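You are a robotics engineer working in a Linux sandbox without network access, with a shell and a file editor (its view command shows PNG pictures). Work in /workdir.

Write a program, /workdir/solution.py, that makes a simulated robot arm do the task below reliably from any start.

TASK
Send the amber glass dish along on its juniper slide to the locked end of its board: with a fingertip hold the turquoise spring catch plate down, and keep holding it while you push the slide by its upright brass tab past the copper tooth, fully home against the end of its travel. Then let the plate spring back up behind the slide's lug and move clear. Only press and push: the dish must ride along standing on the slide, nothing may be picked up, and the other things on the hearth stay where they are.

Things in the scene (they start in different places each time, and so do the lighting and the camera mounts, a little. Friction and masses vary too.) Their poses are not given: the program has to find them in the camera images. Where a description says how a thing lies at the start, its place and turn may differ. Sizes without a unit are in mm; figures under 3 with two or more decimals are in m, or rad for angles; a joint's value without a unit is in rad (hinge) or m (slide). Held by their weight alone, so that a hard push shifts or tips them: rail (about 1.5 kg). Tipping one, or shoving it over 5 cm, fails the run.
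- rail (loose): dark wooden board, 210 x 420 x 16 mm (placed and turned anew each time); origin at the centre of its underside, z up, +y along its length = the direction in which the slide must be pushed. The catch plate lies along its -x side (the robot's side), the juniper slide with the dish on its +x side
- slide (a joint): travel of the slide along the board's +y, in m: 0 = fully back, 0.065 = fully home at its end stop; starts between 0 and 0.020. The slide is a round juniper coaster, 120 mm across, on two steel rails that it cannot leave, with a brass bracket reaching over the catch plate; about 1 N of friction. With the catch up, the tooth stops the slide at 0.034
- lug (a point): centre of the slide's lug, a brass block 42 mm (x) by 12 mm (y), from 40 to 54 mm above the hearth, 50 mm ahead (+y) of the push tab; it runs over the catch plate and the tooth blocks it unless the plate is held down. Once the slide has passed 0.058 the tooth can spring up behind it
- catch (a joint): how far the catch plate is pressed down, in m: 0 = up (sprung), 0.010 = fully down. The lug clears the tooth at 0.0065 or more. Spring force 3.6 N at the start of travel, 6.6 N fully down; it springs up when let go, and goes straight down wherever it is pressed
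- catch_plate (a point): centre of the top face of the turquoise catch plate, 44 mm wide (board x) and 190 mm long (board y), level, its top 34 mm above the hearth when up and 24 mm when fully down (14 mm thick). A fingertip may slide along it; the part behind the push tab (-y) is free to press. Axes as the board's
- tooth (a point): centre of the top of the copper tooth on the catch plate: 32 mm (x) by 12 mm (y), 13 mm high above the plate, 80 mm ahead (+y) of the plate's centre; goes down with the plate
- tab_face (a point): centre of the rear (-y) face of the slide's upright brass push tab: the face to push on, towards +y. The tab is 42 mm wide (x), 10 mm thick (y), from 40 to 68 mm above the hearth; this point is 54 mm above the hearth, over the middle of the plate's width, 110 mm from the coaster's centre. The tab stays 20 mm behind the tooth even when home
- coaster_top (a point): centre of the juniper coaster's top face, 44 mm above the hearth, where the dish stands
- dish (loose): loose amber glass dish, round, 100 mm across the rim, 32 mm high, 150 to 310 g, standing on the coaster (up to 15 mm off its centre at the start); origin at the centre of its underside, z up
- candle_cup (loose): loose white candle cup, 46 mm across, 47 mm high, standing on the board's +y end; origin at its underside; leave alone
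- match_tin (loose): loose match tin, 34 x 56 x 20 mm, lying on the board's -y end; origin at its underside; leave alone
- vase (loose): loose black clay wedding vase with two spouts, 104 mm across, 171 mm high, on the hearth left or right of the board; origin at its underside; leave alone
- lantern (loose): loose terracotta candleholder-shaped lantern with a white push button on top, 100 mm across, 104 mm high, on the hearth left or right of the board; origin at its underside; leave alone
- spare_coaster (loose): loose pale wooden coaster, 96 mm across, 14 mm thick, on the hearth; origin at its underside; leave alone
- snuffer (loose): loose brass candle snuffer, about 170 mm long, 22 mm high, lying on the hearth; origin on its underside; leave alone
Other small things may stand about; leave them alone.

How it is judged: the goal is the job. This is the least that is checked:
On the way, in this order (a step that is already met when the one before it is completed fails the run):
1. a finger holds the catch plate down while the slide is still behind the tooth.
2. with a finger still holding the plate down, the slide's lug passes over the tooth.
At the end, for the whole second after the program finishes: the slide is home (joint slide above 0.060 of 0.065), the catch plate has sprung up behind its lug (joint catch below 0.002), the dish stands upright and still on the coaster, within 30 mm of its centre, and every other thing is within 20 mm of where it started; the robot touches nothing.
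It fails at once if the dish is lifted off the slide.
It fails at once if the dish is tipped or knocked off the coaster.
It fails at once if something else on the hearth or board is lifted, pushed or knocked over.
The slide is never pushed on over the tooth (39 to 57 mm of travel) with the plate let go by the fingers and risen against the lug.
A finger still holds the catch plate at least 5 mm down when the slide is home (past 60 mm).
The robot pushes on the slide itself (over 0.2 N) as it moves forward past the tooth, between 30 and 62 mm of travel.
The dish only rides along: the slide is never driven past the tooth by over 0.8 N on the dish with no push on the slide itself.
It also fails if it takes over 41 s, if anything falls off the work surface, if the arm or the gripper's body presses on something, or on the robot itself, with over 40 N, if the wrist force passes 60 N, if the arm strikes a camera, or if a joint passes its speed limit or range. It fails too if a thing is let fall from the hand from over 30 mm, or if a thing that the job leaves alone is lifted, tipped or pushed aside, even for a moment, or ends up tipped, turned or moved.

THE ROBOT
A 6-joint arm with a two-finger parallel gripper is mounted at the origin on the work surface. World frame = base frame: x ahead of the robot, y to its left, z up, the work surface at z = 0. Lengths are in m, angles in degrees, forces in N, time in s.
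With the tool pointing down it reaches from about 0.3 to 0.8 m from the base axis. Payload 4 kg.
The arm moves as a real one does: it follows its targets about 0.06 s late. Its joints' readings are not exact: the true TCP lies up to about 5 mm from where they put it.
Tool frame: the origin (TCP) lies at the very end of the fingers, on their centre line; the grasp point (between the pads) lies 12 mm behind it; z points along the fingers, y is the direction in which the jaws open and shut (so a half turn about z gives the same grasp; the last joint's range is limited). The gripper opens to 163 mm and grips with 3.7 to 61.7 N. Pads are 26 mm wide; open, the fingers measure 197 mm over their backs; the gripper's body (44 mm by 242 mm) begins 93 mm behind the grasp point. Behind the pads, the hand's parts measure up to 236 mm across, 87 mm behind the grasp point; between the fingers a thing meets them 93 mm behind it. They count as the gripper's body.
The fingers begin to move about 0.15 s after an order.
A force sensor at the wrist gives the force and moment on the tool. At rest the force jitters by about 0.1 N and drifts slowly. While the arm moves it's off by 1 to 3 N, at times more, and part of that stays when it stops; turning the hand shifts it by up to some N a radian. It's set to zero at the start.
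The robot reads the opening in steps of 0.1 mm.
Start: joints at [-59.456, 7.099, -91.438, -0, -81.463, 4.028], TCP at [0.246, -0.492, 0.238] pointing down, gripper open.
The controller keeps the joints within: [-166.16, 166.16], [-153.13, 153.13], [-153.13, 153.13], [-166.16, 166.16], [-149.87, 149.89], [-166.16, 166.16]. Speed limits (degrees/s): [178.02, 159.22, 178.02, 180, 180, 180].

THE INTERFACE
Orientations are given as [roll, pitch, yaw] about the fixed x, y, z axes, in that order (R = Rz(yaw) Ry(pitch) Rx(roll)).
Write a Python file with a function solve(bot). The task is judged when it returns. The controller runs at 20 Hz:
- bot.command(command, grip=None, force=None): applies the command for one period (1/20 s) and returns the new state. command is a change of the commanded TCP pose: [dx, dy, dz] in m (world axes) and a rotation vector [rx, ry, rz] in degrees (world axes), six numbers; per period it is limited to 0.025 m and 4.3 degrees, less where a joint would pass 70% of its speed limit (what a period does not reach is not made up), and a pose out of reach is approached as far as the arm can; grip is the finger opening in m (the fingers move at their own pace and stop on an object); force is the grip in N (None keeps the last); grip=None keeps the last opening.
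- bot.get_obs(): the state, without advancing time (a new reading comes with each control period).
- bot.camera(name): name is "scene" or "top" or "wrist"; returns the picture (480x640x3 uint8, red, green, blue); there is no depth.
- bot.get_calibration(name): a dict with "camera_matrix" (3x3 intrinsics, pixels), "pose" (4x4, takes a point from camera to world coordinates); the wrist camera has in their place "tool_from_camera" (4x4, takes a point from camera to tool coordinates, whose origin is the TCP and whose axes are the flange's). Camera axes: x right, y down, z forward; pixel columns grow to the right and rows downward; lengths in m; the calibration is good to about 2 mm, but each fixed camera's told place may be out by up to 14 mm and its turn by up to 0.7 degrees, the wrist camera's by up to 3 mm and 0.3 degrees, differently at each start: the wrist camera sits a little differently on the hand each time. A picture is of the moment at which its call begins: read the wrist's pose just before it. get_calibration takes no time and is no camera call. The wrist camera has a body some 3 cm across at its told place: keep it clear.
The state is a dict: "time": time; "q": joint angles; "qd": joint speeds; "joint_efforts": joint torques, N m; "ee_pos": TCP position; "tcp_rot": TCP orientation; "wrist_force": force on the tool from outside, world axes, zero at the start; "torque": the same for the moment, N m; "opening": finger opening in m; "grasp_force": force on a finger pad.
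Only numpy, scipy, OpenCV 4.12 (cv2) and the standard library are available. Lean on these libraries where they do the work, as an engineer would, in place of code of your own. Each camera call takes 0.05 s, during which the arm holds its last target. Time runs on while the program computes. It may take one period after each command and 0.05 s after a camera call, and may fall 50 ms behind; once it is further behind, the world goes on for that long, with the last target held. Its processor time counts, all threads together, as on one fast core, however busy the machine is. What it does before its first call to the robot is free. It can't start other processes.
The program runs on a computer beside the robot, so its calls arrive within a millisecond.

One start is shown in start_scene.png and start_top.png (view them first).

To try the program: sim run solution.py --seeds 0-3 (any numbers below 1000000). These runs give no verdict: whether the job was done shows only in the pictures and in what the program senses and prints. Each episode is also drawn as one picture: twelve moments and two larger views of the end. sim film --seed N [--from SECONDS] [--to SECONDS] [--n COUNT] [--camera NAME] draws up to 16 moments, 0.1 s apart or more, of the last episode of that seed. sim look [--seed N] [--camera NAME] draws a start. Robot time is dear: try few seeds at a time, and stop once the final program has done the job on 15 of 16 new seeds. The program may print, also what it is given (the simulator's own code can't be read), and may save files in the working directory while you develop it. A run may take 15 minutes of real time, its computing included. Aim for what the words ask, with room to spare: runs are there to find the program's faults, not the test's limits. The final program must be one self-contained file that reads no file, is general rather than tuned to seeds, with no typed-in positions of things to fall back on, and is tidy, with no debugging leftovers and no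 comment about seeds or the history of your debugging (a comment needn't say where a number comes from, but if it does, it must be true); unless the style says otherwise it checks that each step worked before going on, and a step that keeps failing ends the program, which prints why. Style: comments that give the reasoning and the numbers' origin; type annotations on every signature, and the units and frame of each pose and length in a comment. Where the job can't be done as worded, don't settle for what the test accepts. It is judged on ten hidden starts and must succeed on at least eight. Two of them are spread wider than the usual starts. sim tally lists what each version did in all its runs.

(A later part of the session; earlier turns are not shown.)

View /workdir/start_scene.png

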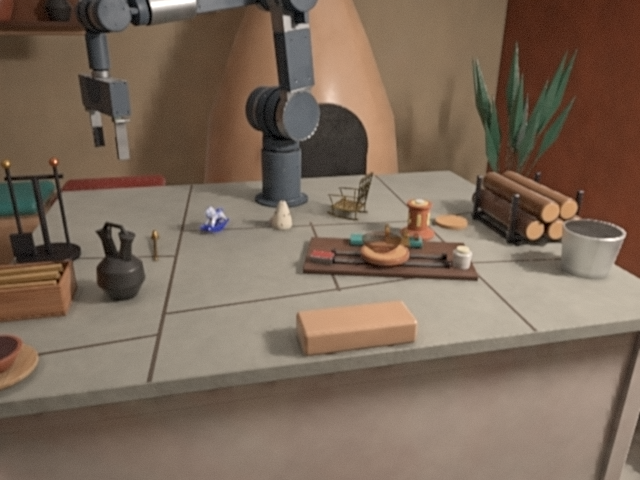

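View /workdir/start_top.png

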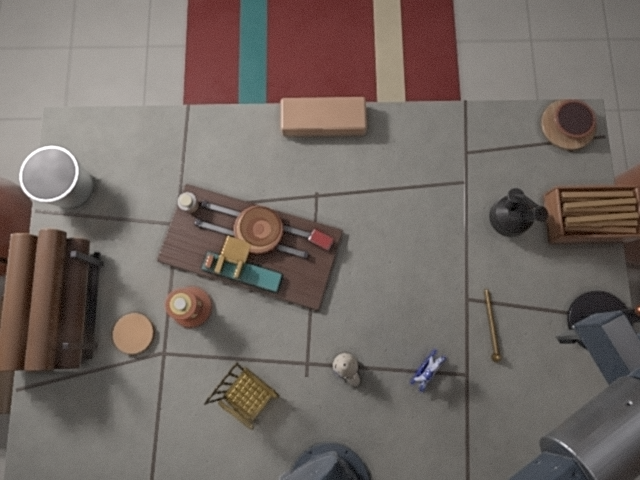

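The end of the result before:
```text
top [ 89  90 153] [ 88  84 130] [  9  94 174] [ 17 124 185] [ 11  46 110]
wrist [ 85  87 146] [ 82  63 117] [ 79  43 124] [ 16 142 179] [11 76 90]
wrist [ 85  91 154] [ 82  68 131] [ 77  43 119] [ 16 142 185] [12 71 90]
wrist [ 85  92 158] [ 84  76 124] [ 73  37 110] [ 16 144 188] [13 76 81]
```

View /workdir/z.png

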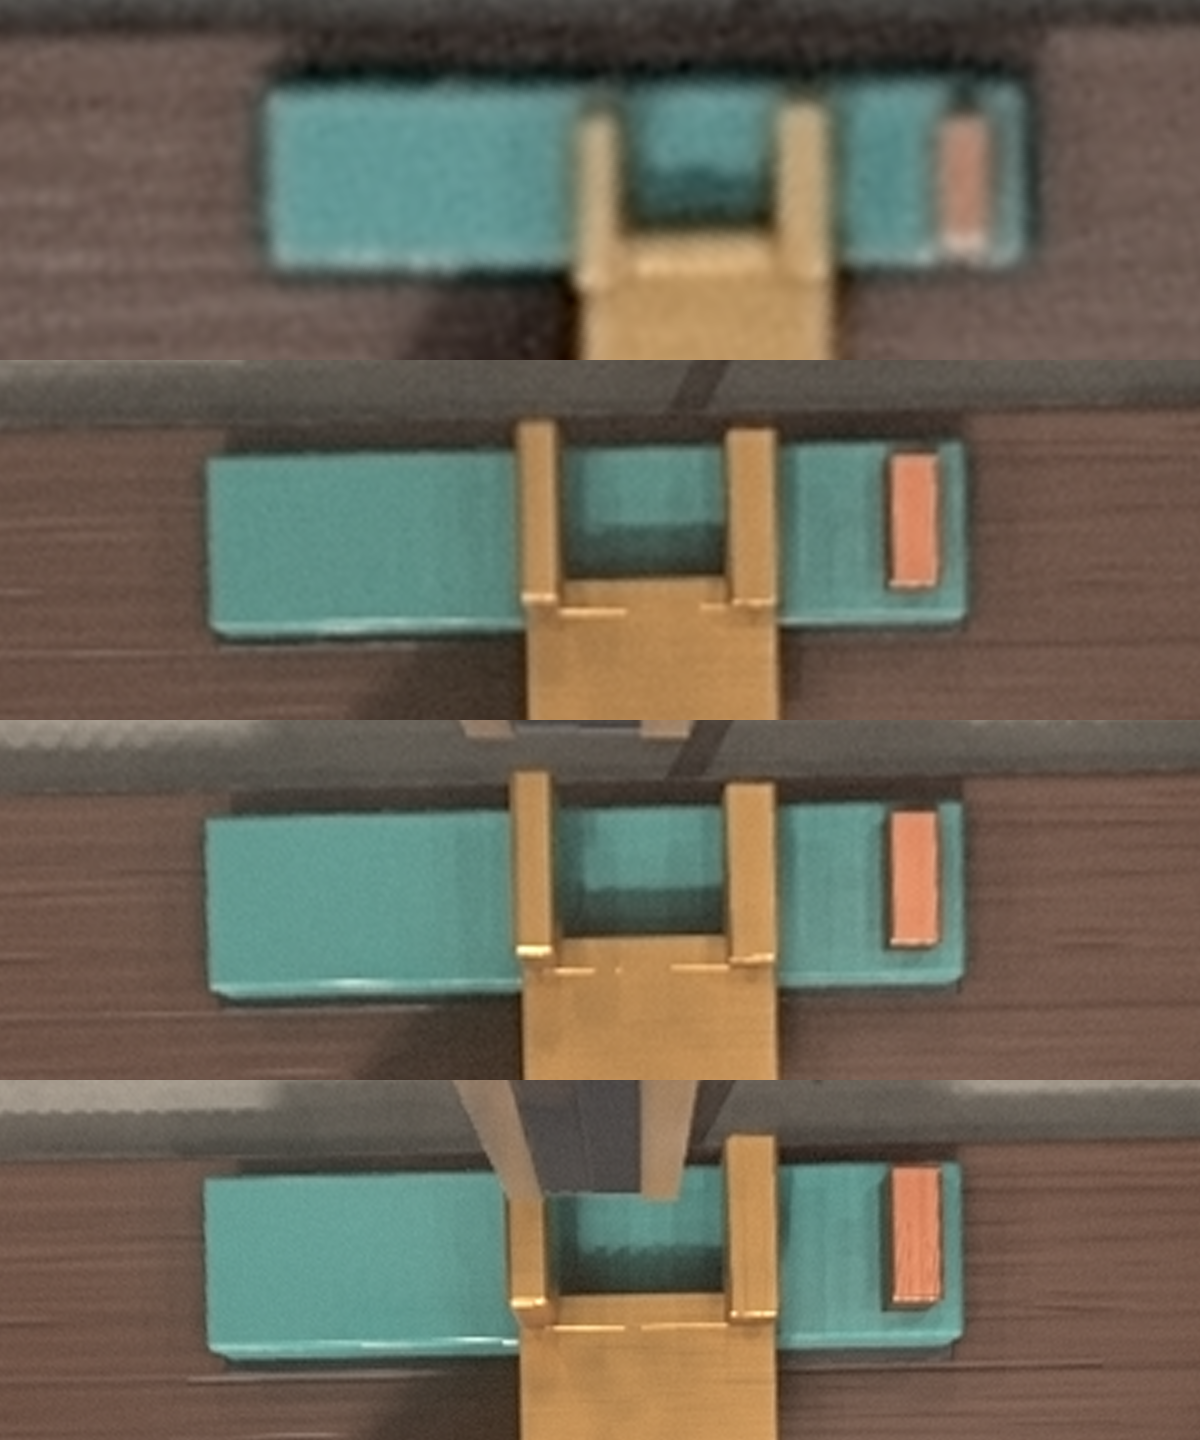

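```bash
cd /workdir; cat > solution.py <<'E'
"""Send the slide home past its spring catch, with the shut fingers as one fingertip.

The tip presses the catch plate down behind the brass tab and then glides along the
plate, so the side of the finger pushes the tab while its end keeps the plate down.

Units: m, N, s; angles in degrees. Frames:
  world - the robot's base frame, z up, hearth at z = 0.
  plate - origin on the hearth under the catch plate's centre, axes as the board's
          (+y = direction of push, +x = towards the dish), so z is the same as the world's.
A pose is a 4x4 matrix that takes points from the named frame to the world.
"""
from typing import Any, Callable

import cv2
import numpy as np
from scipy import ndimage
from scipy.spatial.transform import Rotation

# Geometry from the task description (m, plate frame).
PLATE_LENGTH = 0.190
PLATE_WIDTH = 0.044
PLATE_TOP = 0.034
PLATE_STROKE = 0.010
LUG_TOP = 0.054
LUG_THICKNESS = 0.012
SLIDE_HOME = 0.065
# The tooth's rear face is at y = 0.080 - 0.006 and stops the lug at 0.034 of travel.
LUG_FRONT_AT_ZERO = 0.074 - 0.034
# The tab's front is 20 mm behind the tooth when home, and the tab is 10 mm thick.
TAB_FACE_AT_ZERO = 0.074 - 0.020 - 0.010 - SLIDE_HOME
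FINGER_THICKNESS = (0.197 - 0.163) / 2  # open width over the backs, less the opening

# Places of the TCP (m, plate frame).
PRESS_Y = -0.055  # the shut fingers span +-17 mm: 17 mm clear of the tab, 23 mm of the plate's end
TRAVEL_Z = 0.25  # above the vase (171 mm), the tallest loose thing
LOOK_Z = 0.14  # low for detail, yet the fingers do not hide the plate from the wrist camera
HOVER_Z = PLATE_TOP + 0.012  # clear of the plate in spite of the arm's 5 mm error
LIFT_OFF_BOTTOM = 0.0015  # holds the plate 8.5 mm down, midway between 6.5 (clear) and 10 (hard stop)

PERIOD = 0.05  # s, the controller's
ATTEMPTS = 2

# OpenCV HSV bounds (hue 0-179), set wide around the colours seen in the pictures.
TURQUOISE = ((68, 40, 35), (102, 255, 255))
BRASS = ((12, 85, 70), (30, 255, 255))


class StepFailed(Exception):
    """A step did not have the effect that it should have."""


# ---------------------------------------------------------------- motion

class Arm:
    """Sends increments to the controller and keeps the commanded TCP pose (world)."""

    def __init__(self, bot: Any) -> None:
        self.bot = bot
        self.state = bot.get_obs()
        self.target = np.array(self.state["ee_pos"], float)  # m, world
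        self.turn = Rotation.from_euler("xyz", self.state["tcp_rot"], degrees=True)

    @property
    def position(self) -> np.ndarray:
        """Measured TCP position (m, world)."""
        return np.array(self.state["ee_pos"], float)

    @property
    def force(self) -> np.ndarray:
        """Raw wrist force (N, world axes)."""
        return np.array(self.state["wrist_force"], float)

    def step(self, shift: np.ndarray, spin: np.ndarray | None = None) -> None:
        """One period with the fingers shut; shift in m, spin a rotation vector in degrees (world)."""
        spin = np.zeros(3) if spin is None else spin
        self.state = self.bot.command(np.r_[shift, spin], grip=0.0)
        self.target = self.target + shift
        self.turn = Rotation.from_rotvec(spin, degrees=True) * self.turn

    def rest(self, periods: int) -> np.ndarray:
        """Hold still; returns the mean wrist force (N, world) over the later half of the wait."""
        forces = []
        for _ in range(periods):
            self.step(np.zeros(3))
            forces.append(self.force)
        return np.mean(forces[periods // 2:], axis=0)

    def move(self, goal: np.ndarray, turn: Rotation | None = None, speed: float = 0.2) -> None:
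        """Eased straight move to goal (m, world) at a mean speed in m/s; checks the arrival."""
        shift = goal - self.target
        spin = np.zeros(3) if turn is None else (turn * self.turn.inv()).as_rotvec(degrees=True)
        # At a mean 40 degrees/s the eased peak is 3 degrees a period, within the limit of 4.3.
        seconds = max(np.linalg.norm(shift) / speed, np.linalg.norm(spin) / 40.0, 0.4)
        t = np.linspace(0.0, 1.0, int(np.ceil(seconds / PERIOD)) + 1)
        for share in np.diff(t * t * (3 - 2 * t)):
            self.step(shift * share, spin * share)
        self.rest(4)
        miss = np.linalg.norm(self.position - goal)
        if miss > 0.005:
            raise StepFailed(f"the arm stopped {miss * 1000:.0f} mm short of its goal")

    def tool_pose(self) -> np.ndarray:
        """Measured pose of the tool frame (m, world)."""
        pose = np.eye(4)
        pose[:3, :3] = Rotation.from_euler("xyz", self.state["tcp_rot"], degrees=True).as_matrix()
        pose[:3, 3] = self.position
        return pose


def level_pose(centre: np.ndarray, yaw: float) -> np.ndarray:
    """Pose of a level frame on the hearth at centre (x, y in m, world), turned by yaw degrees."""
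    pose = np.eye(4)
    pose[:3, :3] = Rotation.from_euler("z", yaw, degrees=True).as_matrix()
    pose[:2, 3] = centre
    return pose


def to_world(plate: np.ndarray, x: float, y: float, z: float) -> np.ndarray:
    """World position (m) of a point given in the plate frame (m)."""
    return (plate @ [x, y, z, 1.0])[:3]


def to_plate(plate: np.ndarray, point: np.ndarray) -> np.ndarray:
    """Plate-frame position (m) of a world point (m)."""
    return plate[:3, :3].T @ (point - plate[:3, 3])


def hand_turn(plate: np.ndarray) -> Rotation:
    """Tool pointing down with the jaws' axis along the board.

    The 242 mm wide body then stays over the board, away from the vase and the lantern,
    and the flat back of a finger faces the tab.
    """
    return Rotation.from_matrix(plate[:3, :3]) * Rotation.from_euler("x", 180, degrees=True)


# ---------------------------------------------------------------- vision

class View:
    """One picture, with the intrinsics (pixels) and camera pose (m, world) that go with it."""

    def __init__(self, arm: Arm, name: str) -> None:
        calibration = arm.bot.get_calibration(name)
        self.intrinsics = np.array(calibration["camera_matrix"])
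        if name == "wrist":
            arm.state = arm.bot.get_obs()
            self.pose = arm.tool_pose() @ np.array(calibration["tool_from_camera"])
        else:
            self.pose = np.array(calibration["pose"])
        self.picture = arm.bot.camera(name)

    def mask(self, colour: tuple, frame: np.ndarray, xs: np.ndarray, ys: np.ndarray,
             z: float) -> np.ndarray:
        """Where the colour shows on the level grid xs by ys at height z (m, in the pose frame).

        Rows follow xs and columns follow ys.
        """
        grid = np.array([[0, xs[1] - xs[0], xs[0]], [ys[1] - ys[0], 0, ys[0]], [0, 0, z], [0, 0, 1]])
        homography = self.intrinsics @ (np.linalg.inv(self.pose) @ frame @ grid)[:3]
        flat = cv2.warpPerspective(cv2.GaussianBlur(self.picture, (3, 3), 0), homography,
                                   (len(ys), len(xs)), flags=cv2.WARP_INVERSE_MAP | cv2.INTER_LINEAR)
        return cv2.inRange(cv2.cvtColor(flat, cv2.COLOR_RGB2HSV), *colour)


def plate_pixels(mask: np.ndarray, cell: float) -> np.ndarray:
    """The part of a turquoise mask (cells of cell m) that has the plate's outline."""
    speck = max(2, round(0.003 / cell))
    mask = cv2.morphologyEx(mask, cv2.MORPH_OPEN, np.ones((speck, speck), np.uint8))
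    # The tab and lug cut the plate into pieces: join what lies within 30 mm.
    joined = cv2.distanceTransform(255 - mask, cv2.DIST_L2, 3) < 0.015 / cell
    count, labels = cv2.connectedComponents(joined.astype(np.uint8))
    best, best_misfit = None, 0.035  # m, in length and width together
    for label in range(1, count):
        piece = (labels == label) & (mask > 0)
        sides = cv2.minAreaRect(cv2.findNonZero(piece.astype(np.uint8)))[1]
        misfit = abs(max(sides) * cell - PLATE_LENGTH) + abs(min(sides) * cell - PLATE_WIDTH)
        if misfit < best_misfit:
            best, best_misfit = piece, misfit
    if best is None:
        raise StepFailed("nothing turquoise has the size of the catch plate")
    return best


def find_plate(view: View) -> np.ndarray:
    """Rough plate pose (m, world) from the top camera, searching the arm's reach."""
    cell = 0.002
    xs, ys = np.arange(0.15, 0.85, cell), np.arange(-0.6, 0.6, cell)
    rows, columns = np.nonzero(plate_pixels(view.mask(TURQUOISE, np.eye(4), xs, ys, PLATE_TOP), cell))
    points = np.c_[xs[rows], ys[columns]].astype(np.float32)
    centre, sides, angle = cv2.minAreaRect(points * 1000)
    centre = np.array(centre) / 1000
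    yaw = angle if sides[0] < sides[1] else angle + 90
    # The plate lies on the robot's side of the board, so +x points away from the base.
    if level_pose(centre, yaw)[:2, 0] @ centre < 0:
        yaw += 180
    return level_pose(centre, yaw)


def refine_plate(view: View, rough: np.ndarray) -> np.ndarray:
    """Plate pose (m, world) from a wrist picture taken over the rough pose."""
    cell = 0.0005
    xs, ys = np.arange(-0.06, 0.06, cell), np.arange(-0.14, 0.14, cell)
    piece = plate_pixels(view.mask(TURQUOISE, rough, xs, ys, PLATE_TOP), cell)
    # The camera is on the +x side and sees the plate's +x flank too, so only the -x edge
    # and the two ends outline the top face.
    whole = piece.sum(axis=0) * cell > 0.6 * PLATE_WIDTH
    if whole.sum() * cell < 0.3 * PLATE_LENGTH:
        raise StepFailed("too little of the catch plate's edge is in view")
    edge = np.c_[xs[piece.argmax(axis=0)], ys][whole] * 1000  # mm suit fitLine's robust loss
    dx, dy, x0, y0 = cv2.fitLine(edge.astype(np.float32), cv2.DIST_HUBER, 0, 0.01, 0.001).ravel()
    along_edge = level_pose(np.array([x0, y0]) / 1000, -np.degrees(np.arctan(dx / dy)))
    rows, columns = np.nonzero(piece)
    along = (np.c_[xs[rows], ys[columns]] - along_edge[:2, 3]) @ along_edge[:2, 1]
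    middle = np.percentile(along, [0.2, 99.8]).mean()
    return rough @ along_edge @ level_pose(np.array([PLATE_WIDTH / 2, middle]), 0.0)


def slide_travel(view: View, plate: np.ndarray) -> float:
    """The slide's travel (m), from where the lug's front edge crosses the plate."""
    cell = 0.0005
    xs = np.arange(-0.012, 0.012, cell)
    ys = np.arange(-0.04, LUG_FRONT_AT_ZERO + SLIDE_HOME + 0.015, cell)
    brass = view.mask(BRASS, plate, xs, ys, LUG_TOP).mean(axis=0) > 127
    bars = [ys[run] for (run,) in ndimage.find_objects(ndimage.label(brass)[0])]
    bars = [bar for bar in bars if len(bar) * cell > LUG_THICKNESS / 2]
    # Tab and lug are two bars 50 mm apart; the spacing tells the lug from the copper tooth.
    for tab in bars:
        for lug in bars:
            if abs(lug.mean() - tab.mean() - 0.050) < 0.008:
                return float(lug[-1] - LUG_FRONT_AT_ZERO)
    raise StepFailed("the brass tab and lug are not seen over the plate")


def retry(arm: Arm, measure: Callable[[], Any]) -> Any:
    """Repeat a measurement on fresh pictures; the third failure is passed on."""
    for _ in range(2):
        try:
            return measure()
        except StepFailed:
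            arm.rest(2)
    return measure()


def survey(arm: Arm, plate: np.ndarray) -> tuple[np.ndarray, float]:
    """Look from above the plate; returns its pose (m, world) and the slide's travel (m)."""
    def measure() -> tuple[np.ndarray, float]:
        view = View(arm, "wrist")
        refined = refine_plate(view, plate)
        return refined, slide_travel(view, refined)

    arm.move(to_world(plate, 0.0, 0.0, LOOK_Z), hand_turn(plate))
    arm.rest(4)
    return retry(arm, measure)
E
cp solution.py base.py
cat > ex.py <<'E'
import pickle
E
cat base.py >> ex.py; cat >> ex.py <<'E'
def solve(bot):
    np.set_printoptions(precision=4,suppress=True)
    arm=Arm(bot); log=[]
    plate=find_plate(View(arm,'top'))
    arm.move(to_world(plate,0,0,TRAVEL_Z),hand_turn(plate))
    plate,s=survey(arm,plate);print(plate,s)
    arm.move(to_world(plate,0,PRESS_Y,HOVER_Z+.04),hand_turn(plate))
    arm.move(to_world(plate,0,PRESS_Y,HOVER_Z),speed=.08)
    f0=arm.rest(8);R=plate[:3,:3]
    def st(d):
        arm.step(R@np.array(d,float));f=R.T@(arm.force-f0)
        log.append(np.r_[arm.state['time'],to_plate(plate,arm.target),to_plate(plate,arm.position),f]);return f
    while arm.target[2]>.014:
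        if st([0,0,-.0003])[2]>11:break
    for i in range(6):st([0,0,0])
    for i in range(7):st([0,0,.0003])
    for i in range(6):st([0,0,0])
    while to_plate(plate,arm.target)[1]<.034:
        y=to_plate(plate,arm.target)[1]
        if st([0,.0008 if y<.018 else .00025,0])[1]<-13:break
    for i in range(6):st([0,0,0])
    for i in range(10):st([0,-.0003,0])
    for i in range(30):st([0,0,.0005])
    arm.move(arm.target+[0,0,.05])
    pickle.dump(np.array(log),open('d/log.pk','wb'))
    p2,s=survey(arm,plate);print(p2,s)
    cv2.imwrite('d/end.png',bot.camera('wrist')[...,::-1])
E
sim run ex.py --seeds 2
cat > pl.py <<'E'
import pickle,numpy as np
L=pickle.load(open('d/log.pk','rb'));L[:,1:7]*=1000
np.set_printoptions(precision=2,suppress=True,linewidth=150,threshold=100000)
print(L[::2])
E
python3 pl.py
```

```text
seed 2: ran (24.05 s)
  peaks (forces smoothed over 0.04 s; joint_speed as a share of its limit): {'wrist_N': 20.83, 'joint_speed': 0.22}
  printed:
    [[ 0.9191  0.3939  0.      0.5086]
     [-0.3939  0.9191  0.      0.0792]
     [ 0.      0.      1.      0.    ]
     [ 0.      0.      0.      1.    ]] 0.011000000000000086
    [[ 0.8144  0.5803  0.      0.5374]
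     [-0.5803  0.8144  0.      0.1343]
     [ 0.      0.      1.      0.    ]
     [ 0.      0.      0.      1.    ]] 0.021000000000000095
seed 2 drawn, picture: /workdir/pics/film_2_2.png
1 run
[[  6.15  -0.   -55.    45.7   -0.06 -55.41  46.45   0.03   0.11   0.01]
 [  6.25  -0.   -55.    45.1    0.26 -55.21  46.44   0.39  -0.34  -0.12]
 [  6.35  -0.   -55.    44.5    0.64 -54.98  46.45   0.1    0.32  -0.07]
 [  6.45  -0.   -55.    43.9    1.01 -54.76  46.43   0.39  -0.07   0.2 ]
 [  6.55  -0.   -55.    43.3    1.14 -54.68  45.87   0.53   0.03  -0.26]
 [  6.65  -0.   -55.    42.7    1.05 -54.73  44.86   0.11  -0.35  -0.71]
 [  6.75  -0.   -55.    42.1    1.06 -54.78  43.98   0.55   0.37  -0.32]
 [  6.85  -0.   -55.    41.5    1.22 -54.85  43.36   0.59  -0.04   0.11]
 [  6.95  -0.   -55.    40.9    1.29 -54.86  42.79   0.38   0.15  -0.18]
 [  7.05  -0.   -55.    40.3    0.93 -55.07  41.9    0.13   0.03  -0.03]
 [  7.15  -0.   -55.    39.7    0.63 -55.25  41.04   0.36   0.21   0.26]
 [  7.25  -0.   -55.    39.1    0.54 -55.3   40.35  -0.19  -0.25  -0.12]
 [  7.35  -0.   -55.    38.5    0.52 -55.32  39.72  -0.33   0.04  -0.15]
 [  7.45  -0.   -55.    37.9    0.49 -55.34  39.1    0.17  -0.06  -0.12]
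 [  7.55  -0.   -55.    37.3    0.46 -55.35  38.47   0.26  -0.02  -0.  ]
 [  7.65  -0.   -55.    36.7    0.44 -55.36  37.86   0.07  -0.33  -0.09]
 [  7.75  -0.   -55.    36.1    0.43 -55.37  37.25   0.06  -0.09  -0.57]
 [  7.85  -0.   -55.    35.5    0.43 -55.37  36.65  -0.04  -0.33  -0.29]
 [  7.95  -0.   -55.    34.9    0.43 -55.37  36.05   0.01  -0.23  -0.1 ]
 [  8.05  -0.   -55.    34.3    0.43 -55.38  35.45   0.23   0.07   0.11]
 [  8.15  -0.   -55.    33.7    0.43 -55.37  34.85   0.49  -0.06   0.13]
 [  8.25  -0.   -55.    33.1    0.43 -55.38  34.25   0.01   0.08  -0.06]
 [  8.35  -0.   -55.    32.5    0.42 -55.38  33.64   0.2    0.14   0.03]
 [  8.45  -0.   -55.    31.9    0.43 -55.38  33.05   0.73  -0.15  -0.29]
 [  8.55  -0.   -55.    31.3    0.44 -55.38  32.48  -0.01  -0.52   2.6 ]
 [  8.65  -0.   -55.    30.7    0.45 -55.37  32.06  -0.46  -1.19   2.78]
 [  8.75  -0.   -55.    30.1    0.44 -55.37  31.43  -0.39  -1.05   2.65]
 [  8.85  -0.   -55.    29.5    0.43 -55.37  30.73  -0.46  -1.08   3.29]
 [  8.95  -0.   -55.    28.9    0.44 -55.37  30.12  -0.54  -1.13   3.18]
 [  9.05  -0.   -55.    28.3    0.44 -55.37  29.51  -0.31  -1.4    3.64]
 [  9.15  -0.   -55.    27.7    0.44 -55.38  28.89  -0.14  -1.56   3.61]
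 [  9.25  -0.   -55.    27.1    0.43 -55.38  28.29  -0.44  -1.28   3.81]
 [  9.35  -0.   -55.    26.5    0.44 -55.38  27.69  -0.37  -1.22   4.27]
 [  9.45  -0.   -55.    25.9    0.44 -55.38  27.09  -0.68  -1.49   4.26]
 [  9.55  -0.   -55.    25.3    0.43 -55.38  26.48  -0.65  -1.68   4.43]
 [  9.65  -0.   -55.    24.7    0.43 -55.38  25.88  -0.4   -1.98   4.96]
 [  9.75  -0.   -55.    24.1    0.43 -55.38  25.28  -0.5   -1.93   5.06]
 [  9.85  -0.   -55.    23.5    0.43 -55.38  24.69  -0.76  -1.9    5.09]
 [  9.95  -0.   -55.    22.9    0.43 -55.38  24.1   -0.83  -2.06   4.95]
 [ 10.05  -0.   -55.    22.3    0.42 -55.39  23.5   -0.69  -2.14   5.79]
 [ 10.15  -0.   -55.    21.7    0.43 -55.39  22.92  -0.74  -2.25   5.33]
 [ 10.25  -0.   -55.    21.1    0.43 -55.39  22.37  -1.13  -3.58   9.37]
 [ 10.35  -0.   -55.    20.8    0.43 -55.4   22.19  -2.07  -4.72  17.62]
 [ 10.45  -0.   -55.    20.8    0.44 -55.4   22.2   -1.99  -4.63  17.63]
 [ 10.55  -0.   -55.    20.8    0.44 -55.39  22.2   -1.97  -4.5   17.64]
 [ 10.65  -0.   -55.    21.1    0.43 -55.4   22.19  -1.92  -4.7   17.75]
 [ 10.75  -0.   -55.    21.7    0.43 -55.4   22.19  -1.92  -4.58  17.47]
 [ 10.85  -0.   -55.    22.3    0.43 -55.4   22.2   -1.8   -4.67  17.68]
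 [ 10.95  -0.   -55.    22.9    0.43 -55.4   22.19  -1.9   -4.7   17.84]
 [ 11.05  -0.   -55.    22.9    0.44 -55.4   22.23  -1.91  -4.57  16.03]
 [ 11.15  -0.   -55.    22.9    0.44 -55.4   22.23  -1.87  -4.7   15.77]
 [ 11.25  -0.   -55.    22.9    0.44 -55.39  22.23  -2.13  -4.48  15.86]
 [ 11.35  -0.   -53.4   22.9    0.43 -55.4   22.24  -1.51  -4.21  15.79]
 [ 11.45   0.   -51.8   22.9    0.36 -55.37  22.25  -0.26  -6.7   15.65]
 [ 11.55   0.   -50.2   22.9    0.31 -55.19  22.32   0.6  -10.42  13.73]
 [ 11.65   0.   -48.6   22.9    0.18 -53.98  22.29  -0.57 -11.44  15.6 ]
 [ 11.75   0.   -47.    22.9    0.11 -52.47  22.28  -0.81 -11.12  16.62]
 [ 11.85   0.   -45.4   22.9    0.09 -50.9   22.28  -0.67 -11.5   16.87]
 [ 11.95   0.   -43.8   22.9    0.08 -49.32  22.28  -1.09 -11.23  17.4 ]
 [ 12.05   0.   -42.2   22.9    0.07 -47.73  22.27  -1.03 -11.36  16.64]
 [ 12.15   0.   -40.6   22.9    0.09 -46.13  22.28  -1.29 -10.95  16.46]
 [ 12.25   0.   -39.    22.9    0.09 -44.53  22.28  -0.95 -10.11  16.17]
 [ 12.35   0.   -37.4   22.9    0.1  -42.94  22.28  -1.12 -11.8   16.88]
 [ 12.45   0.   -35.8   22.9    0.1  -41.36  22.27  -1.19 -12.67  17.06]
 [ 12.55   0.   -34.2   22.9    0.1  -39.76  22.27  -0.99 -11.94  16.44]
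 [ 12.65   0.   -32.6   22.9    0.12 -38.15  22.28  -1.56 -11.5   16.86]
 [ 12.75   0.   -31.    22.9    0.13 -36.58  22.26  -0.98 -12.23  17.26]
 [ 12.85   0.   -29.4   22.9    0.13 -34.98  22.27  -1.83 -10.92  17.37]
 [ 12.95   0.   -27.8   22.9    0.16 -33.37  22.28  -0.87 -11.39  16.62]
 [ 13.05   0.   -26.2   22.9    0.16 -31.79  22.27  -1.27 -12.12  17.03]
 [ 13.15   0.   -24.6   22.9    0.16 -30.2   22.27  -0.88 -11.48  17.01]
 [ 13.25   0.   -23.    22.9    0.19 -28.58  22.28  -2.05 -10.29  16.87]
 [ 13.35   0.   -21.4   22.9    0.19 -27.02  22.26  -1.19 -12.41  16.39]
 [ 13.45   0.   -19.8   22.9    0.2  -25.4   22.27  -1.71 -10.42  16.35]
 [ 13.55   0.   -18.2   22.9    0.22 -23.81  22.27  -1.86 -11.4   16.32]
 [ 13.65   0.   -16.6   22.9    0.22 -22.23  22.26  -0.81 -12.31  17.33]
 [ 13.75   0.   -15.    22.9    0.23 -20.61  22.27  -1.25 -10.31  15.98]
 [ 13.85   0.   -13.4   22.9    0.25 -19.03  22.27  -1.   -12.52  16.5 ]
 [ 13.95   0.   -11.8   22.9    0.25 -17.44  22.26  -1.27 -11.78  16.88]
 [ 14.05   0.   -10.2   22.9    0.27 -15.83  22.27  -1.1  -10.55  16.52]
 [ 14.15   0.    -8.6   22.9    0.28 -14.25  22.26  -0.84 -12.28  17.18]
 [ 14.25   0.    -7.    22.9    0.29 -12.65  22.27  -1.27 -11.21  16.57]
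 [ 14.35   0.    -5.4   22.9    0.31 -11.05  22.27  -1.3  -12.02  16.51]
 [ 14.45   0.    -3.8   22.9    0.31  -9.46  22.26  -1.1  -11.86  16.98]
 [ 14.55   0.    -2.2   22.9    0.33  -7.85  22.27  -1.69 -11.76  16.19]
 [ 14.65   0.    -0.6   22.9    0.34  -6.27  22.26  -1.1  -12.06  17.31]
 [ 14.75   0.     1.    22.9    0.35  -4.66  22.26  -0.8   -9.95  16.46]
 [ 14.85   0.     2.6   22.9    0.36  -3.08  22.26  -1.3  -12.16  16.5 ]
 [ 14.95   0.     4.2   22.9    0.37  -1.48  22.26  -1.33 -10.95  16.44]
 [ 15.05   0.     5.8   22.9    0.39   0.11  22.26  -1.1  -11.71  16.76]
 [ 15.15   0.     7.4   22.9    0.4    1.71  22.26  -1.28 -11.42  17.  ]
 [ 15.25   0.     9.    22.9    0.42   3.31  22.26  -1.67 -11.26  16.16]
 [ 15.35   0.    10.6   22.9    0.42   4.9   22.26  -1.47 -11.73  17.09]
 [ 15.45   0.    12.2   22.9    0.44   6.52  22.26  -1.21 -11.24  16.93]
 [ 15.55   0.    13.8   22.9    0.44   8.09  22.25  -1.1  -11.76  17.05]
 [ 15.65   0.    15.4   22.9    0.47   9.71  22.26  -1.07  -9.93  16.14]
 [ 15.75   0.    17.    22.9    0.47  11.28  22.25  -1.28 -11.67  17.07]
 [ 15.85   0.    18.6   22.9    0.5   12.9   22.26  -1.65 -10.97  16.66]
 [ 15.95   0.    19.1   22.9    0.51  14.14  22.24  -0.79 -11.75  17.61]
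 [ 16.05   0.    19.6   22.9    0.53  14.62  22.26  -1.32 -11.34  17.08]
 [ 16.15   0.    20.1   22.9    0.51  15.03  22.26  -1.15 -11.54  16.27]
 [ 16.25   0.    20.6   22.9    0.53  15.53  22.26  -1.14 -11.5   16.66]
 [ 16.35   0.    21.1   22.9    0.52  16.02  22.25  -0.56 -11.23  16.75]
 [ 16.45   0.    21.6   22.9    0.52  16.52  22.25  -0.79 -11.39  16.28]
 [ 16.55   0.    22.1   22.9    0.53  17.01  22.26  -0.41 -11.56  16.45]
 [ 16.65   0.    22.6   22.9    0.53  17.51  22.26  -0.83 -11.55  16.61]
 [ 16.75   0.    23.1   22.9    0.53  18.    22.25  -0.97 -11.85  16.69]
 [ 16.85   0.    23.6   22.9    0.54  18.51  22.26  -0.74 -12.16  16.64]
 [ 16.95   0.    24.1   22.9    0.53  19.    22.25  -0.87 -12.16  16.59]
 [ 17.05   0.    24.6   22.9    0.54  19.51  22.26  -1.13 -11.93  16.48]
 [ 17.15   0.    25.1   22.9    0.54  20.01  22.26  -1.3  -11.4   16.27]
 [ 17.25   0.    25.6   22.9    0.55  20.51  22.25  -0.9   -9.98  15.88]
 [ 17.35   0.    26.1   22.9    0.55  21.01  22.25  -1.32 -10.28  16.14]
 [ 17.45   0.    26.6   22.9    0.55  21.5   22.25  -0.97 -11.19  15.91]
 [ 17.55   0.    27.1   22.9    0.56  22.    22.26  -0.99 -11.02  16.15]
 [ 17.65   0.    27.6   22.9    0.56  22.5   22.26  -0.71 -11.32  16.33]
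 [ 17.75   0.    28.1   22.9    0.57  23.    22.26  -1.12 -11.28  15.7 ]
 [ 17.85   0.    28.6   22.9    0.56  23.49  22.25  -0.96 -11.18  16.39]
 [ 17.95   0.    29.1   22.9    0.56  23.99  22.25  -1.04 -11.38  16.31]
 [ 18.05   0.    29.6   22.9    0.57  24.49  22.26  -0.6  -11.33  16.65]
 [ 18.15   0.    30.1   22.9    0.57  24.99  22.25  -0.77 -11.29  16.16]
 [ 18.25   0.    30.6   22.9    0.58  25.49  22.25  -0.71 -11.04  16.88]
 [ 18.35   0.    31.1   22.9    0.58  25.99  22.25  -0.45 -11.33  16.59]
 [ 18.45  -0.    31.6   22.9    0.59  26.49  22.25  -0.83 -11.06  16.62]
 [ 18.55  -0.    32.1   22.9    0.59  26.98  22.25  -1.1  -11.09  16.06]
 [ 18.65  -0.    32.6   22.9    0.59  27.48  22.25  -0.81 -11.29  16.52]
 [ 18.75  -0.    33.1   22.9    0.6   27.98  22.25  -0.65 -11.41  16.44]
 [ 18.85  -0.    33.6   22.9    0.6   28.48  22.25  -0.59 -11.25  16.36]
 [ 18.95  -0.    34.1   22.9    0.61  28.98  22.25  -0.88 -11.07  16.34]
 [ 19.05  -0.    34.1   22.9    0.62  29.33  22.24  -1.39 -11.38  16.75]
 [ 19.15  -0.    34.1   22.9    0.62  29.35  22.24  -1.42 -11.39  17.  ]
 [ 19.25  -0.    34.1   22.9    0.62  29.35  22.25  -1.48 -11.26  16.95]
 [ 19.35  -0.    33.5   22.9    0.62  29.35  22.24  -1.36 -11.45  16.95]
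 [ 19.45  -0.    32.9   22.9    0.62  29.35  22.24  -1.24 -11.25  17.03]
 [ 19.55  -0.    32.3   22.9    0.63  29.37  22.25  -1.35 -10.18  16.34]
 [ 19.65  -0.    31.7   22.9    0.64  29.38  22.25  -0.91  -9.43  15.94]
 [ 19.75  -0.    31.1   22.9    0.64  29.38  22.25  -0.73  -9.14  15.62]
 [ 19.85  -0.    31.1   23.9    0.68  29.47  22.43  -0.68  -4.47   5.53]
 [ 19.95  -0.    31.1   24.9    0.73  29.52  22.83  -1.75  -4.11   5.01]
 [ 20.05  -0.    31.1   25.9    0.71  29.51  23.62  -1.15  -3.51   5.39]
 [ 20.15  -0.    31.1   26.9    0.7   29.49  24.52  -0.3   -2.63   4.59]
 [ 20.25  -0.    31.1   27.9    0.69  29.49  25.39   0.42  -1.66   4.64]
 [ 20.35  -0.    31.1   28.9    0.65  29.46  26.49   2.45  -0.21   4.17]
 [ 20.45  -0.    31.1   29.9    0.62  29.43  28.1    3.48   1.48   4.08]
 [ 20.55  -0.    31.1   30.9    0.62  29.44  29.8    3.56   1.67   3.06]
 [ 20.65  -0.    31.1   31.9    0.57  29.48  31.37   3.35   0.16   2.99]
 [ 20.75  -0.    31.1   32.9    0.33  29.55  32.52   0.93   0.45   0.85]
 [ 20.85  -0.    31.1   33.9   -0.47  29.41  33.12   0.24  -0.2   -0.19]
 [ 20.95  -0.    31.1   34.9   -0.25  29.58  34.21   0.5   -0.25  -0.18]
 [ 21.05  -0.    31.1   35.9    0.08  30.14  35.68  -0.01   0.58   0.27]
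 [ 21.15  -0.    31.1   36.9    0.23  30.53  36.99  -0.08  -0.31  -0.28]
 [ 21.25  -0.    31.1   37.9    0.24  30.69  38.08  -0.25   0.08  -0.38]]
```

View /workdir/pics/film_2_2.png

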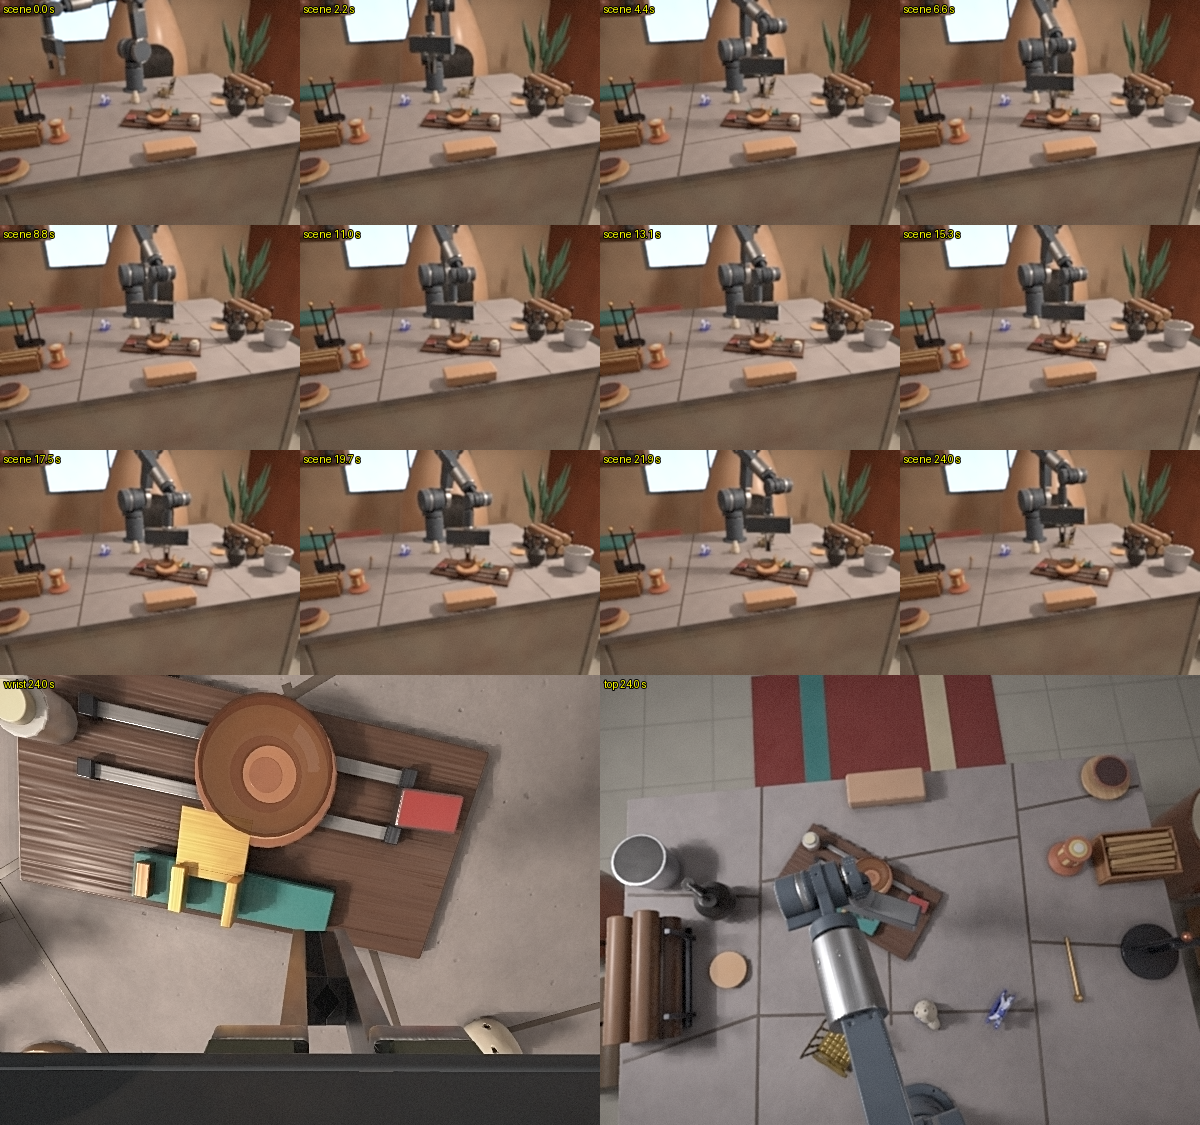

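```bash
cd /workdir; python3 - <<'E'
s=open('base.py').read()
s=s.replace('''"""Send the slide home past its spring catch, with the shut fingers as one fingertip.

The tip presses the catch plate down behind the brass tab and then glides along the
plate, so the side of the finger pushes the tab while its end keeps the plate down.
''','''"""Send the slide home past its spring catch: one finger holds, the other pushes.

The hand leans a little, so that only the rear fingertip (the "heel") touches the catch
plate. The heel stays planted while the jaws open, and the back of the front finger (the
"toe") pushes the brass tab. A fingertip gliding along the pressed plate would rub with
nearly the force that it takes to drag the loose board; a planted one does not.
''')
a=s.index('FINGER_THICKNESS');b=s.index('# OpenCV HSV')
s=s[:a]+'''TIP_THICKNESS = 0.014  # of one finger; the shut tips measure 28 mm in the wrist picture

# The hand's stance (m, plate frame).
LEAN = 6.0  # degrees: the front finger clears the plate by 2.5 mm or more, yet meets the tab nearly flat
JAW_AXIS = np.array([0.0, np.cos(np.radians(LEAN)), np.sin(np.radians(LEAN))])  # heel to toe
START_OPENING = 0.010
HEEL_Y = -0.072  # 23 mm from the plate's end, with the toe 13 mm or more behind the tab
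TRAVEL_Z = 0.25  # above the vase (171 mm), the tallest loose thing
LOOK_Z = 0.14  # low for detail, yet the fingers do not hide the plate from the wrist camera
HOVER_Z = PLATE_TOP + 0.012  # clear of the plate in spite of the arm's 5 mm error
PRESS_DEPTH = 0.0083  # midway between 6.5 mm (the lug clears) and 10 mm (hard stop)

PERIOD = 0.05  # s, the controller's
ATTEMPTS = 2

'''+s[b:]
s=s.replace('''degrees=True)

    @property
    def position''','''degrees=True)
        self.grip = START_OPENING  # m, commanded opening

    @property
    def position''')
s=s.replace("One period with the fingers shut; shift","One period; shift").replace("grip=0.0)","grip=self.grip, force=GRIP_FORCE)")
s=s.replace("PERIOD = 0.05","GRIP_FORCE = 20.0\nPERIOD = 0.05")
s=s.replace("def hand_turn(plate: np.ndarray)","def hand_turn(plate: np.ndarray, lean: float = 0.0)").replace('"x", 180,','"x", 180 + lean,')
open('base.py','w').write(s)
E
(echo import pickle; cat base.py) > ex.py; cat >> ex.py <<'E'
def solve(bot):
    np.set_printoptions(precision=4,suppress=True)
    arm=Arm(bot); log=[]
    plate=find_plate(View(arm,'top'))
    arm.move(to_world(plate,0,0,TRAVEL_Z),hand_turn(plate))
    plate,s=survey(arm,plate);print(plate,s)
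    off=JAW_AXIS*(START_OPENING/2+TIP_THICKNESS)
    arm.move(to_world(plate,*(off+[0,HEEL_Y,HOVER_Z+.04])),hand_turn(plate,LEAN))
    arm.move(to_world(plate,*(off+[0,HEEL_Y,HOVER_Z])),speed=.08)
    f0=arm.rest(8);R=plate[:3,:3]
    def heel():
        return to_plate(plate,arm.position-arm.tool_pose()[:3,1]*-(arm.state['opening']/2+TIP_THICKNESS))
    def toe():
        return to_plate(plate,arm.position+arm.tool_pose()[:3,1]*-(arm.state['opening']/2+TIP_THICKNESS))
    def st(d):
        arm.step(R@np.array(d,float));f=R.T@(arm.force-f0)
        log.append(np.r_[arm.state['time'],heel(),arm.grip,arm.state['opening'],toe()[1],f,arm.state['grasp_force']]);return f
    while arm.target[2]>.02:
        if st([0,0,-.0003])[2]>1.8:break
    goal=heel()-[0,0,PRESS_DEPTH];print(goal)
    for i in range(40):st(np.clip(.25*(goal-heel()),-.0004,.0004))
    rates=[0,0]
    while toe()[1]<.049:
        r=.001 if toe()[1]<.036 else .0003
        arm.grip+=r;rates.append(r)
        f=st(JAW_AXIS*rates[-3]/2+.2*(goal-heel()))
        if f[1]<-7 or arm.grip>.11:break
    for i in range(10):st([0,0,0])
    for i in range(10):
        arm.grip-=.0006;st(-JAW_AXIS*.0003)
    for i in range(30):st([0,0,.0005])
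    arm.move(arm.target+[0,0,.05])
    pickle.dump(np.array(log),open('d/log.pk','wb'))
    p2,s=survey(arm,plate);print(p2,s)
E
sim run ex.py --seeds 2; python3 pl.py
```

```text
seed 2: ran (20.6 s)
  peaks (forces smoothed over 0.04 s; joint_speed as a share of its limit): {'wrist_N': 8.94, 'joint_speed': 0.26}
  printed:
    [[ 0.9196  0.3929  0.      0.5094]
     [-0.3929  0.9196  0.      0.0788]
     [ 0.      0.      1.      0.    ]
     [ 0.      0.      0.      1.    ]] 0.011500000000000087
    [ 0.0004 -0.0724  0.0242]
    [[ 0.9196  0.3929  0.      0.505 ]
     [-0.3929  0.9196  0.      0.0712]
     [ 0.      0.      1.      0.    ]
     [ 0.      0.      0.      1.    ]] 0.07250000000000013
seed 2 drawn, picture: /workdir/pics/film_3_2.png
1 run
[[  6.2    0.22 -72.49  46.6   10.    10.04 -34.66   0.26   0.15  -0.1    0.  ]
 [  6.3    0.53 -72.28  46.59  10.    10.04 -34.45   0.65  -0.03  -0.3    0.  ]
 [  6.4    0.9  -72.04  46.6   10.    10.04 -34.2    0.04  -0.48  -0.25   0.  ]
 [  6.5    1.3  -71.86  46.58  10.    10.04 -34.03   0.15  -0.46  -0.3    0.  ]
 [  6.6    1.44 -71.82  46.01  10.    10.04 -33.99   0.01  -0.77  -0.34   0.  ]
 [  6.7    1.37 -71.89  45.01  10.    10.04 -34.06   0.45   0.15  -0.44   0.  ]
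 [  6.8    1.01 -72.08  43.86  10.    10.04 -34.25   0.88   0.41  -0.31   0.  ]
 [  6.9    0.58 -72.2   42.85  10.    10.04 -34.37   0.16  -0.08   0.07   0.  ]
 [  7.     0.5  -72.28  42.15  10.    10.04 -34.44   0.4    0.09  -0.04   0.  ]
 [  7.1    0.51 -72.31  41.55  10.    10.04 -34.48   0.02  -0.13   0.08   0.  ]
 [  7.2    0.49 -72.35  40.92  10.    10.04 -34.51   0.21  -0.27   0.13   0.  ]
 [  7.3    0.45 -72.36  40.28  10.    10.04 -34.53   0.21  -0.13   0.21   0.  ]
 [  7.4    0.39 -72.3   39.65  10.    10.04 -34.46  -0.09  -0.08  -0.04   0.  ]
 [  7.5    0.4  -72.33  39.05  10.    10.04 -34.49   0.12  -0.05  -0.1    0.  ]
 [  7.6    0.41 -72.35  38.45  10.    10.04 -34.52   0.12  -0.11   0.17   0.  ]
 [  7.7    0.42 -72.38  37.85  10.    10.04 -34.54   0.07   0.13  -0.31   0.  ]
 [  7.8    0.41 -72.36  37.24  10.    10.04 -34.52  -0.07  -0.19  -0.04   0.  ]
 [  7.9    0.37 -72.3   36.64  10.    10.04 -34.47  -0.26  -0.55  -0.27   0.  ]
 [  8.     0.39 -72.33  36.03  10.    10.04 -34.5    0.37  -0.19   0.19   0.  ]
 [  8.1    0.41 -72.35  35.44  10.    10.04 -34.52   0.51  -0.11   0.63   0.  ]
 [  8.2    0.42 -72.38  34.85  10.    10.04 -34.54   0.31  -0.09   0.22   0.  ]
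 [  8.3    0.39 -72.32  34.24  10.    10.04 -34.48  -0.07   0.11   0.07   0.  ]
 [  8.4    0.37 -72.31  33.63  10.    10.04 -34.48   0.36   0.06  -0.11   0.  ]
 [  8.5    0.39 -72.34  33.03  10.    10.04 -34.5    0.59  -0.22  -0.24   0.  ]
 [  8.6    0.42 -72.35  32.49  10.    10.04 -34.52   0.    -0.49   2.55   1.45]
 [  8.7    0.48 -72.34  32.03  10.    10.04 -34.51  -0.9   -0.71   2.94   1.49]
 [  8.8    0.44 -72.33  31.15  10.    10.04 -34.5   -0.44  -1.08   3.27   1.62]
 [  8.9    0.43 -72.34  30.24  10.    10.04 -34.51  -0.26  -0.58   3.37   1.76]
 [  9.     0.43 -72.34  29.43  10.    10.04 -34.51  -0.7   -0.95   3.66   1.88]
 [  9.1    0.43 -72.34  28.63  10.    10.04 -34.51  -0.53  -1.04   3.91   2.  ]
 [  9.2    0.42 -72.35  27.82  10.    10.04 -34.51  -0.4   -0.91   3.7    2.11]
 [  9.3    0.42 -72.35  27.02  10.    10.04 -34.51  -0.24  -1.29   4.24   2.23]
 [  9.4    0.42 -72.35  26.22  10.    10.04 -34.52  -0.59  -1.05   4.85   2.35]
 [  9.5    0.41 -72.35  25.42  10.    10.04 -34.52  -0.35  -1.5    4.66   2.47]
 [  9.6    0.41 -72.35  24.67  10.    10.04 -34.52  -0.16  -1.67   4.96   2.58]
 [  9.7    0.41 -72.36  24.26  10.    10.04 -34.52  -0.25  -1.3    5.35   2.63]
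 [  9.8    0.41 -72.36  24.2   10.    10.04 -34.53  -0.33  -1.32   5.44   2.64]
 [  9.9    0.41 -72.36  24.2   10.    10.04 -34.52  -0.57  -1.22   5.49   2.64]
 [ 10.     0.41 -72.36  24.19  10.    10.04 -34.52  -0.54  -1.28   5.4    2.64]
 [ 10.1    0.41 -72.35  24.2   10.    10.04 -34.52  -0.69  -1.25   5.19   2.64]
 [ 10.2    0.42 -72.35  24.2   10.    10.04 -34.52  -0.55  -1.37   5.53   2.64]
 [ 10.3    0.41 -72.36  24.2   10.    10.04 -34.52  -0.44  -1.36   5.3    2.64]
 [ 10.4    0.41 -72.36  24.19  10.    10.04 -34.52  -0.63  -1.33   5.32   2.64]
 [ 10.5    0.41 -72.36  24.2   10.    10.04 -34.52  -0.53  -1.3    5.38   2.64]
 [ 10.6    0.42 -72.36  24.2   10.    10.04 -34.52  -0.66  -1.37   5.44   2.64]
 [ 10.7    0.41 -72.36  24.19  12.    10.04 -34.52  -0.35  -1.14   5.28   2.64]
 [ 10.8    0.36 -72.35  24.09  14.    10.66 -33.9    0.39  -1.53   5.66   2.66]
 [ 10.9    0.2  -72.36  23.68  16.    12.52 -32.06   3.49  -1.45   5.65   2.72]
 [ 11.     0.06 -72.42  23.29  18.    14.51 -30.15   6.15   0.45   5.26   2.77]
 [ 11.1    0.09 -72.38  23.34  20.    16.49 -28.14   4.21  -0.98   5.46   2.76]
 [ 11.2    0.21 -72.36  23.46  22.    18.48 -26.14   2.49  -1.32   5.76   2.75]
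 [ 11.3    0.21 -72.35  23.57  24.    20.46 -24.16   2.37  -1.61   5.56   2.72]
 [ 11.4    0.23 -72.33  23.82  26.    22.44 -22.17   2.62  -2.18   5.46   2.69]
 [ 11.5    0.24 -72.33  24.    28.    24.43 -20.19   2.22  -2.39   5.05   2.66]
 [ 11.6    0.25 -72.32  24.06  30.    26.41 -18.21   2.12  -2.17   4.98   2.66]
 [ 11.7    0.26 -72.37  24.08  32.    28.52 -16.17   2.21  -2.06   5.01   2.65]
 [ 11.8    0.26 -72.36  24.09  34.    30.5  -14.18   1.97  -2.35   5.45   2.65]
 [ 11.9    0.26 -72.35  24.11  36.    32.49 -12.2    2.2   -2.72   5.46   2.65]
 [ 12.     0.27 -72.34  24.12  38.    34.47 -10.22   2.36  -2.78   5.53   2.65]
 [ 12.1    0.28 -72.33  24.13  40.    36.46  -8.24   2.27  -2.73   4.82   2.65]
 [ 12.2    0.23 -72.36  24.18  42.    38.44  -6.29   3.53  -3.32   3.69   3.3 ]
 [ 12.3    0.29 -72.29  24.75  44.    40.42  -4.25   2.6   -5.19   3.75   3.21]
 [ 12.4    0.39 -72.33  25.05  46.    42.53  -2.19   0.35  -5.1    4.39   3.08]
 [ 12.5    0.45 -72.33  24.95  48.    44.52  -0.21  -0.6   -5.88   4.42   3.14]
 [ 12.6    0.49 -72.33  24.76  50.    46.5    1.76  -2.05  -5.77   4.54   3.17]
 [ 12.7    0.54 -72.33  24.64  52.    48.48   3.74  -2.15  -5.55   4.92   3.2 ]
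 [ 12.8    0.58 -72.34  24.56  54.    50.47   5.7   -2.87  -4.42   4.32   3.22]
 [ 12.9    0.61 -72.34  24.53  56.    52.45   7.68  -3.47  -4.62   4.14   3.24]
 [ 13.     0.63 -72.34  24.49  58.    54.44   9.65  -3.11  -4.72   4.05   3.25]
 [ 13.1    0.63 -72.34  24.45  60.    56.42  11.62  -3.05  -4.14   4.29   3.26]
 [ 13.2    0.63 -72.41  24.41  62.    58.53  13.65  -2.94  -4.38   4.06   3.27]
 [ 13.3    0.65 -72.39  24.31  64.    60.51  15.64  -4.1   -4.5    4.76   3.26]
 [ 13.4    0.65 -72.38  24.24  66.    62.5   17.63  -3.1   -5.02   4.41   3.28]
 [ 13.5    0.64 -72.37  24.21  68.    64.48  19.61  -3.04  -5.11   4.21   3.28]
 [ 13.6    0.64 -72.36  24.22  70.    66.46  21.59  -3.06  -5.73   4.05   3.29]
 [ 13.7    0.64 -72.35  24.24  72.    68.45  23.57  -2.53  -5.63   3.88   3.29]
 [ 13.8    0.63 -72.34  24.23  74.    70.43  25.56  -2.42  -5.72   4.04   3.3 ]
 [ 13.9    0.63 -72.39  24.23  76.    72.54  27.61  -2.09  -5.46   4.26   3.3 ]
 [ 14.     0.62 -72.38  24.23  78.    74.52  29.59  -2.21  -6.25   3.91   3.29]
 [ 14.1    0.62 -72.37  24.23  80.    76.51  31.57  -1.52  -6.03   4.19   3.29]
 [ 14.2    0.61 -72.36  24.22  82.    78.49  33.55  -1.8   -6.41   4.19   3.29]
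 [ 14.3    0.61 -72.35  24.22  84.    80.48  35.54  -1.6   -5.88   4.11   3.29]
 [ 14.4    0.6  -72.34  24.21  85.3   82.46  37.52  -1.35  -6.63   3.89   3.3 ]
 [ 14.5    0.62 -72.35  24.22  85.9   84.44  39.48  -1.52  -6.21   4.11   3.28]
 [ 14.6    0.6  -72.4   24.19  86.5   85.44  40.42  -1.16  -4.93   4.     3.21]
 [ 14.7    0.57 -72.39  24.25  87.1   86.06  41.05  -0.67  -5.29   4.03   3.21]
 [ 14.8    0.55 -72.37  24.31  87.7   86.68  41.68  -0.57  -6.     3.64   3.21]
 [ 14.9    0.53 -72.39  24.29  88.3   87.3   42.28  -0.1   -5.83   4.23   3.2 ]
 [ 15.     0.52 -72.39  24.26  88.9   87.92  42.89   0.06  -5.84   4.13   3.21]
 [ 15.1    0.51 -72.35  24.24  89.5   88.41  43.43  -0.3   -5.8    4.17   3.21]
 [ 15.2    0.51 -72.35  24.25  90.1   89.03  44.05   0.27  -5.7    3.96   3.22]
 [ 15.3    0.51 -72.43  24.22  90.7   89.65  44.58   0.32  -6.32   3.64   4.52]
 [ 15.4    0.53 -72.63  24.18  91.    90.15  44.88  -0.24  -7.31   5.22   8.68]
 [ 15.5    0.52 -72.82  24.16  91.    90.64  45.18   0.12  -6.71   4.24   8.87]
 [ 15.6    0.53 -72.89  24.15  91.    90.77  45.24   0.28  -7.33   3.94   9.01]
 [ 15.7    0.53 -72.88  24.15  91.    90.77  45.25   0.51  -6.86   3.97   8.81]
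 [ 15.8    0.53 -72.88  24.15  91.    90.77  45.25   0.49  -6.83   4.     8.83]
 [ 15.9    0.53 -72.87  24.15  90.4   90.77  45.25   0.44  -6.76   3.81   8.83]
 [ 16.     0.53 -72.88  24.15  89.2   90.77  45.25   0.25  -6.9    3.74   8.83]
 [ 16.1    0.57 -72.5   24.2   88.    90.02  44.89  -0.28  -5.82   4.94   3.2 ]
 [ 16.2    0.65 -71.94  24.26  86.8   88.91  44.34  -0.64  -5.48   5.32   2.63]
 [ 16.3    0.76 -71.35  24.31  85.6   87.79  43.82  -0.7   -4.98   5.34   2.62]
 [ 16.4    0.86 -70.71  24.38  85.    86.55  43.22  -0.27  -5.04   5.     2.61]
 [ 16.5    0.94 -70.04  24.63  85.    85.31  42.65  -0.31  -5.34   4.9    2.56]
 [ 16.6    1.16 -69.76  25.34  85.    85.06  42.68  -2.24  -4.8    4.89   2.45]
 [ 16.7    1.13 -69.9   26.57  85.    85.06  42.53  -1.93  -0.8    4.34   2.25]
 [ 16.8    1.27 -70.14  28.15  85.    84.94  42.17  -2.23   2.85   3.76   2.02]
 [ 16.9    1.42 -70.64  29.55  85.    84.94  41.67  -0.6    2.87   4.57   1.81]
 [ 17.     1.38 -71.24  30.59  85.    84.94  41.06   1.18   2.83   2.87   1.66]
 [ 17.1    1.15 -71.76  31.44  85.    84.94  40.55   1.42   3.36   2.78   1.54]
 [ 17.2    0.83 -72.13  32.25  85.    84.94  40.18   1.87   2.04   2.43   1.42]
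 [ 17.3   -0.14 -72.75  32.91  85.    84.94  39.58  -0.    -0.06   0.03   0.  ]
 [ 17.4   -0.43 -72.91  33.57  85.    84.94  39.42   0.02   0.06  -0.23   0.  ]
 [ 17.5   -0.66 -73.    34.4   85.    84.94  39.33   0.52  -0.13  -0.66   0.  ]
 [ 17.6   -0.87 -73.07  35.29  85.    84.94  39.26   0.66  -0.03   0.07   0.  ]
 [ 17.7   -1.12 -73.16  36.13  85.    84.94  39.17   0.38  -0.26  -0.56   0.  ]
 [ 17.8   -1.39 -73.27  36.93  85.    84.94  39.06   0.22  -0.37  -0.03   0.  ]]
```

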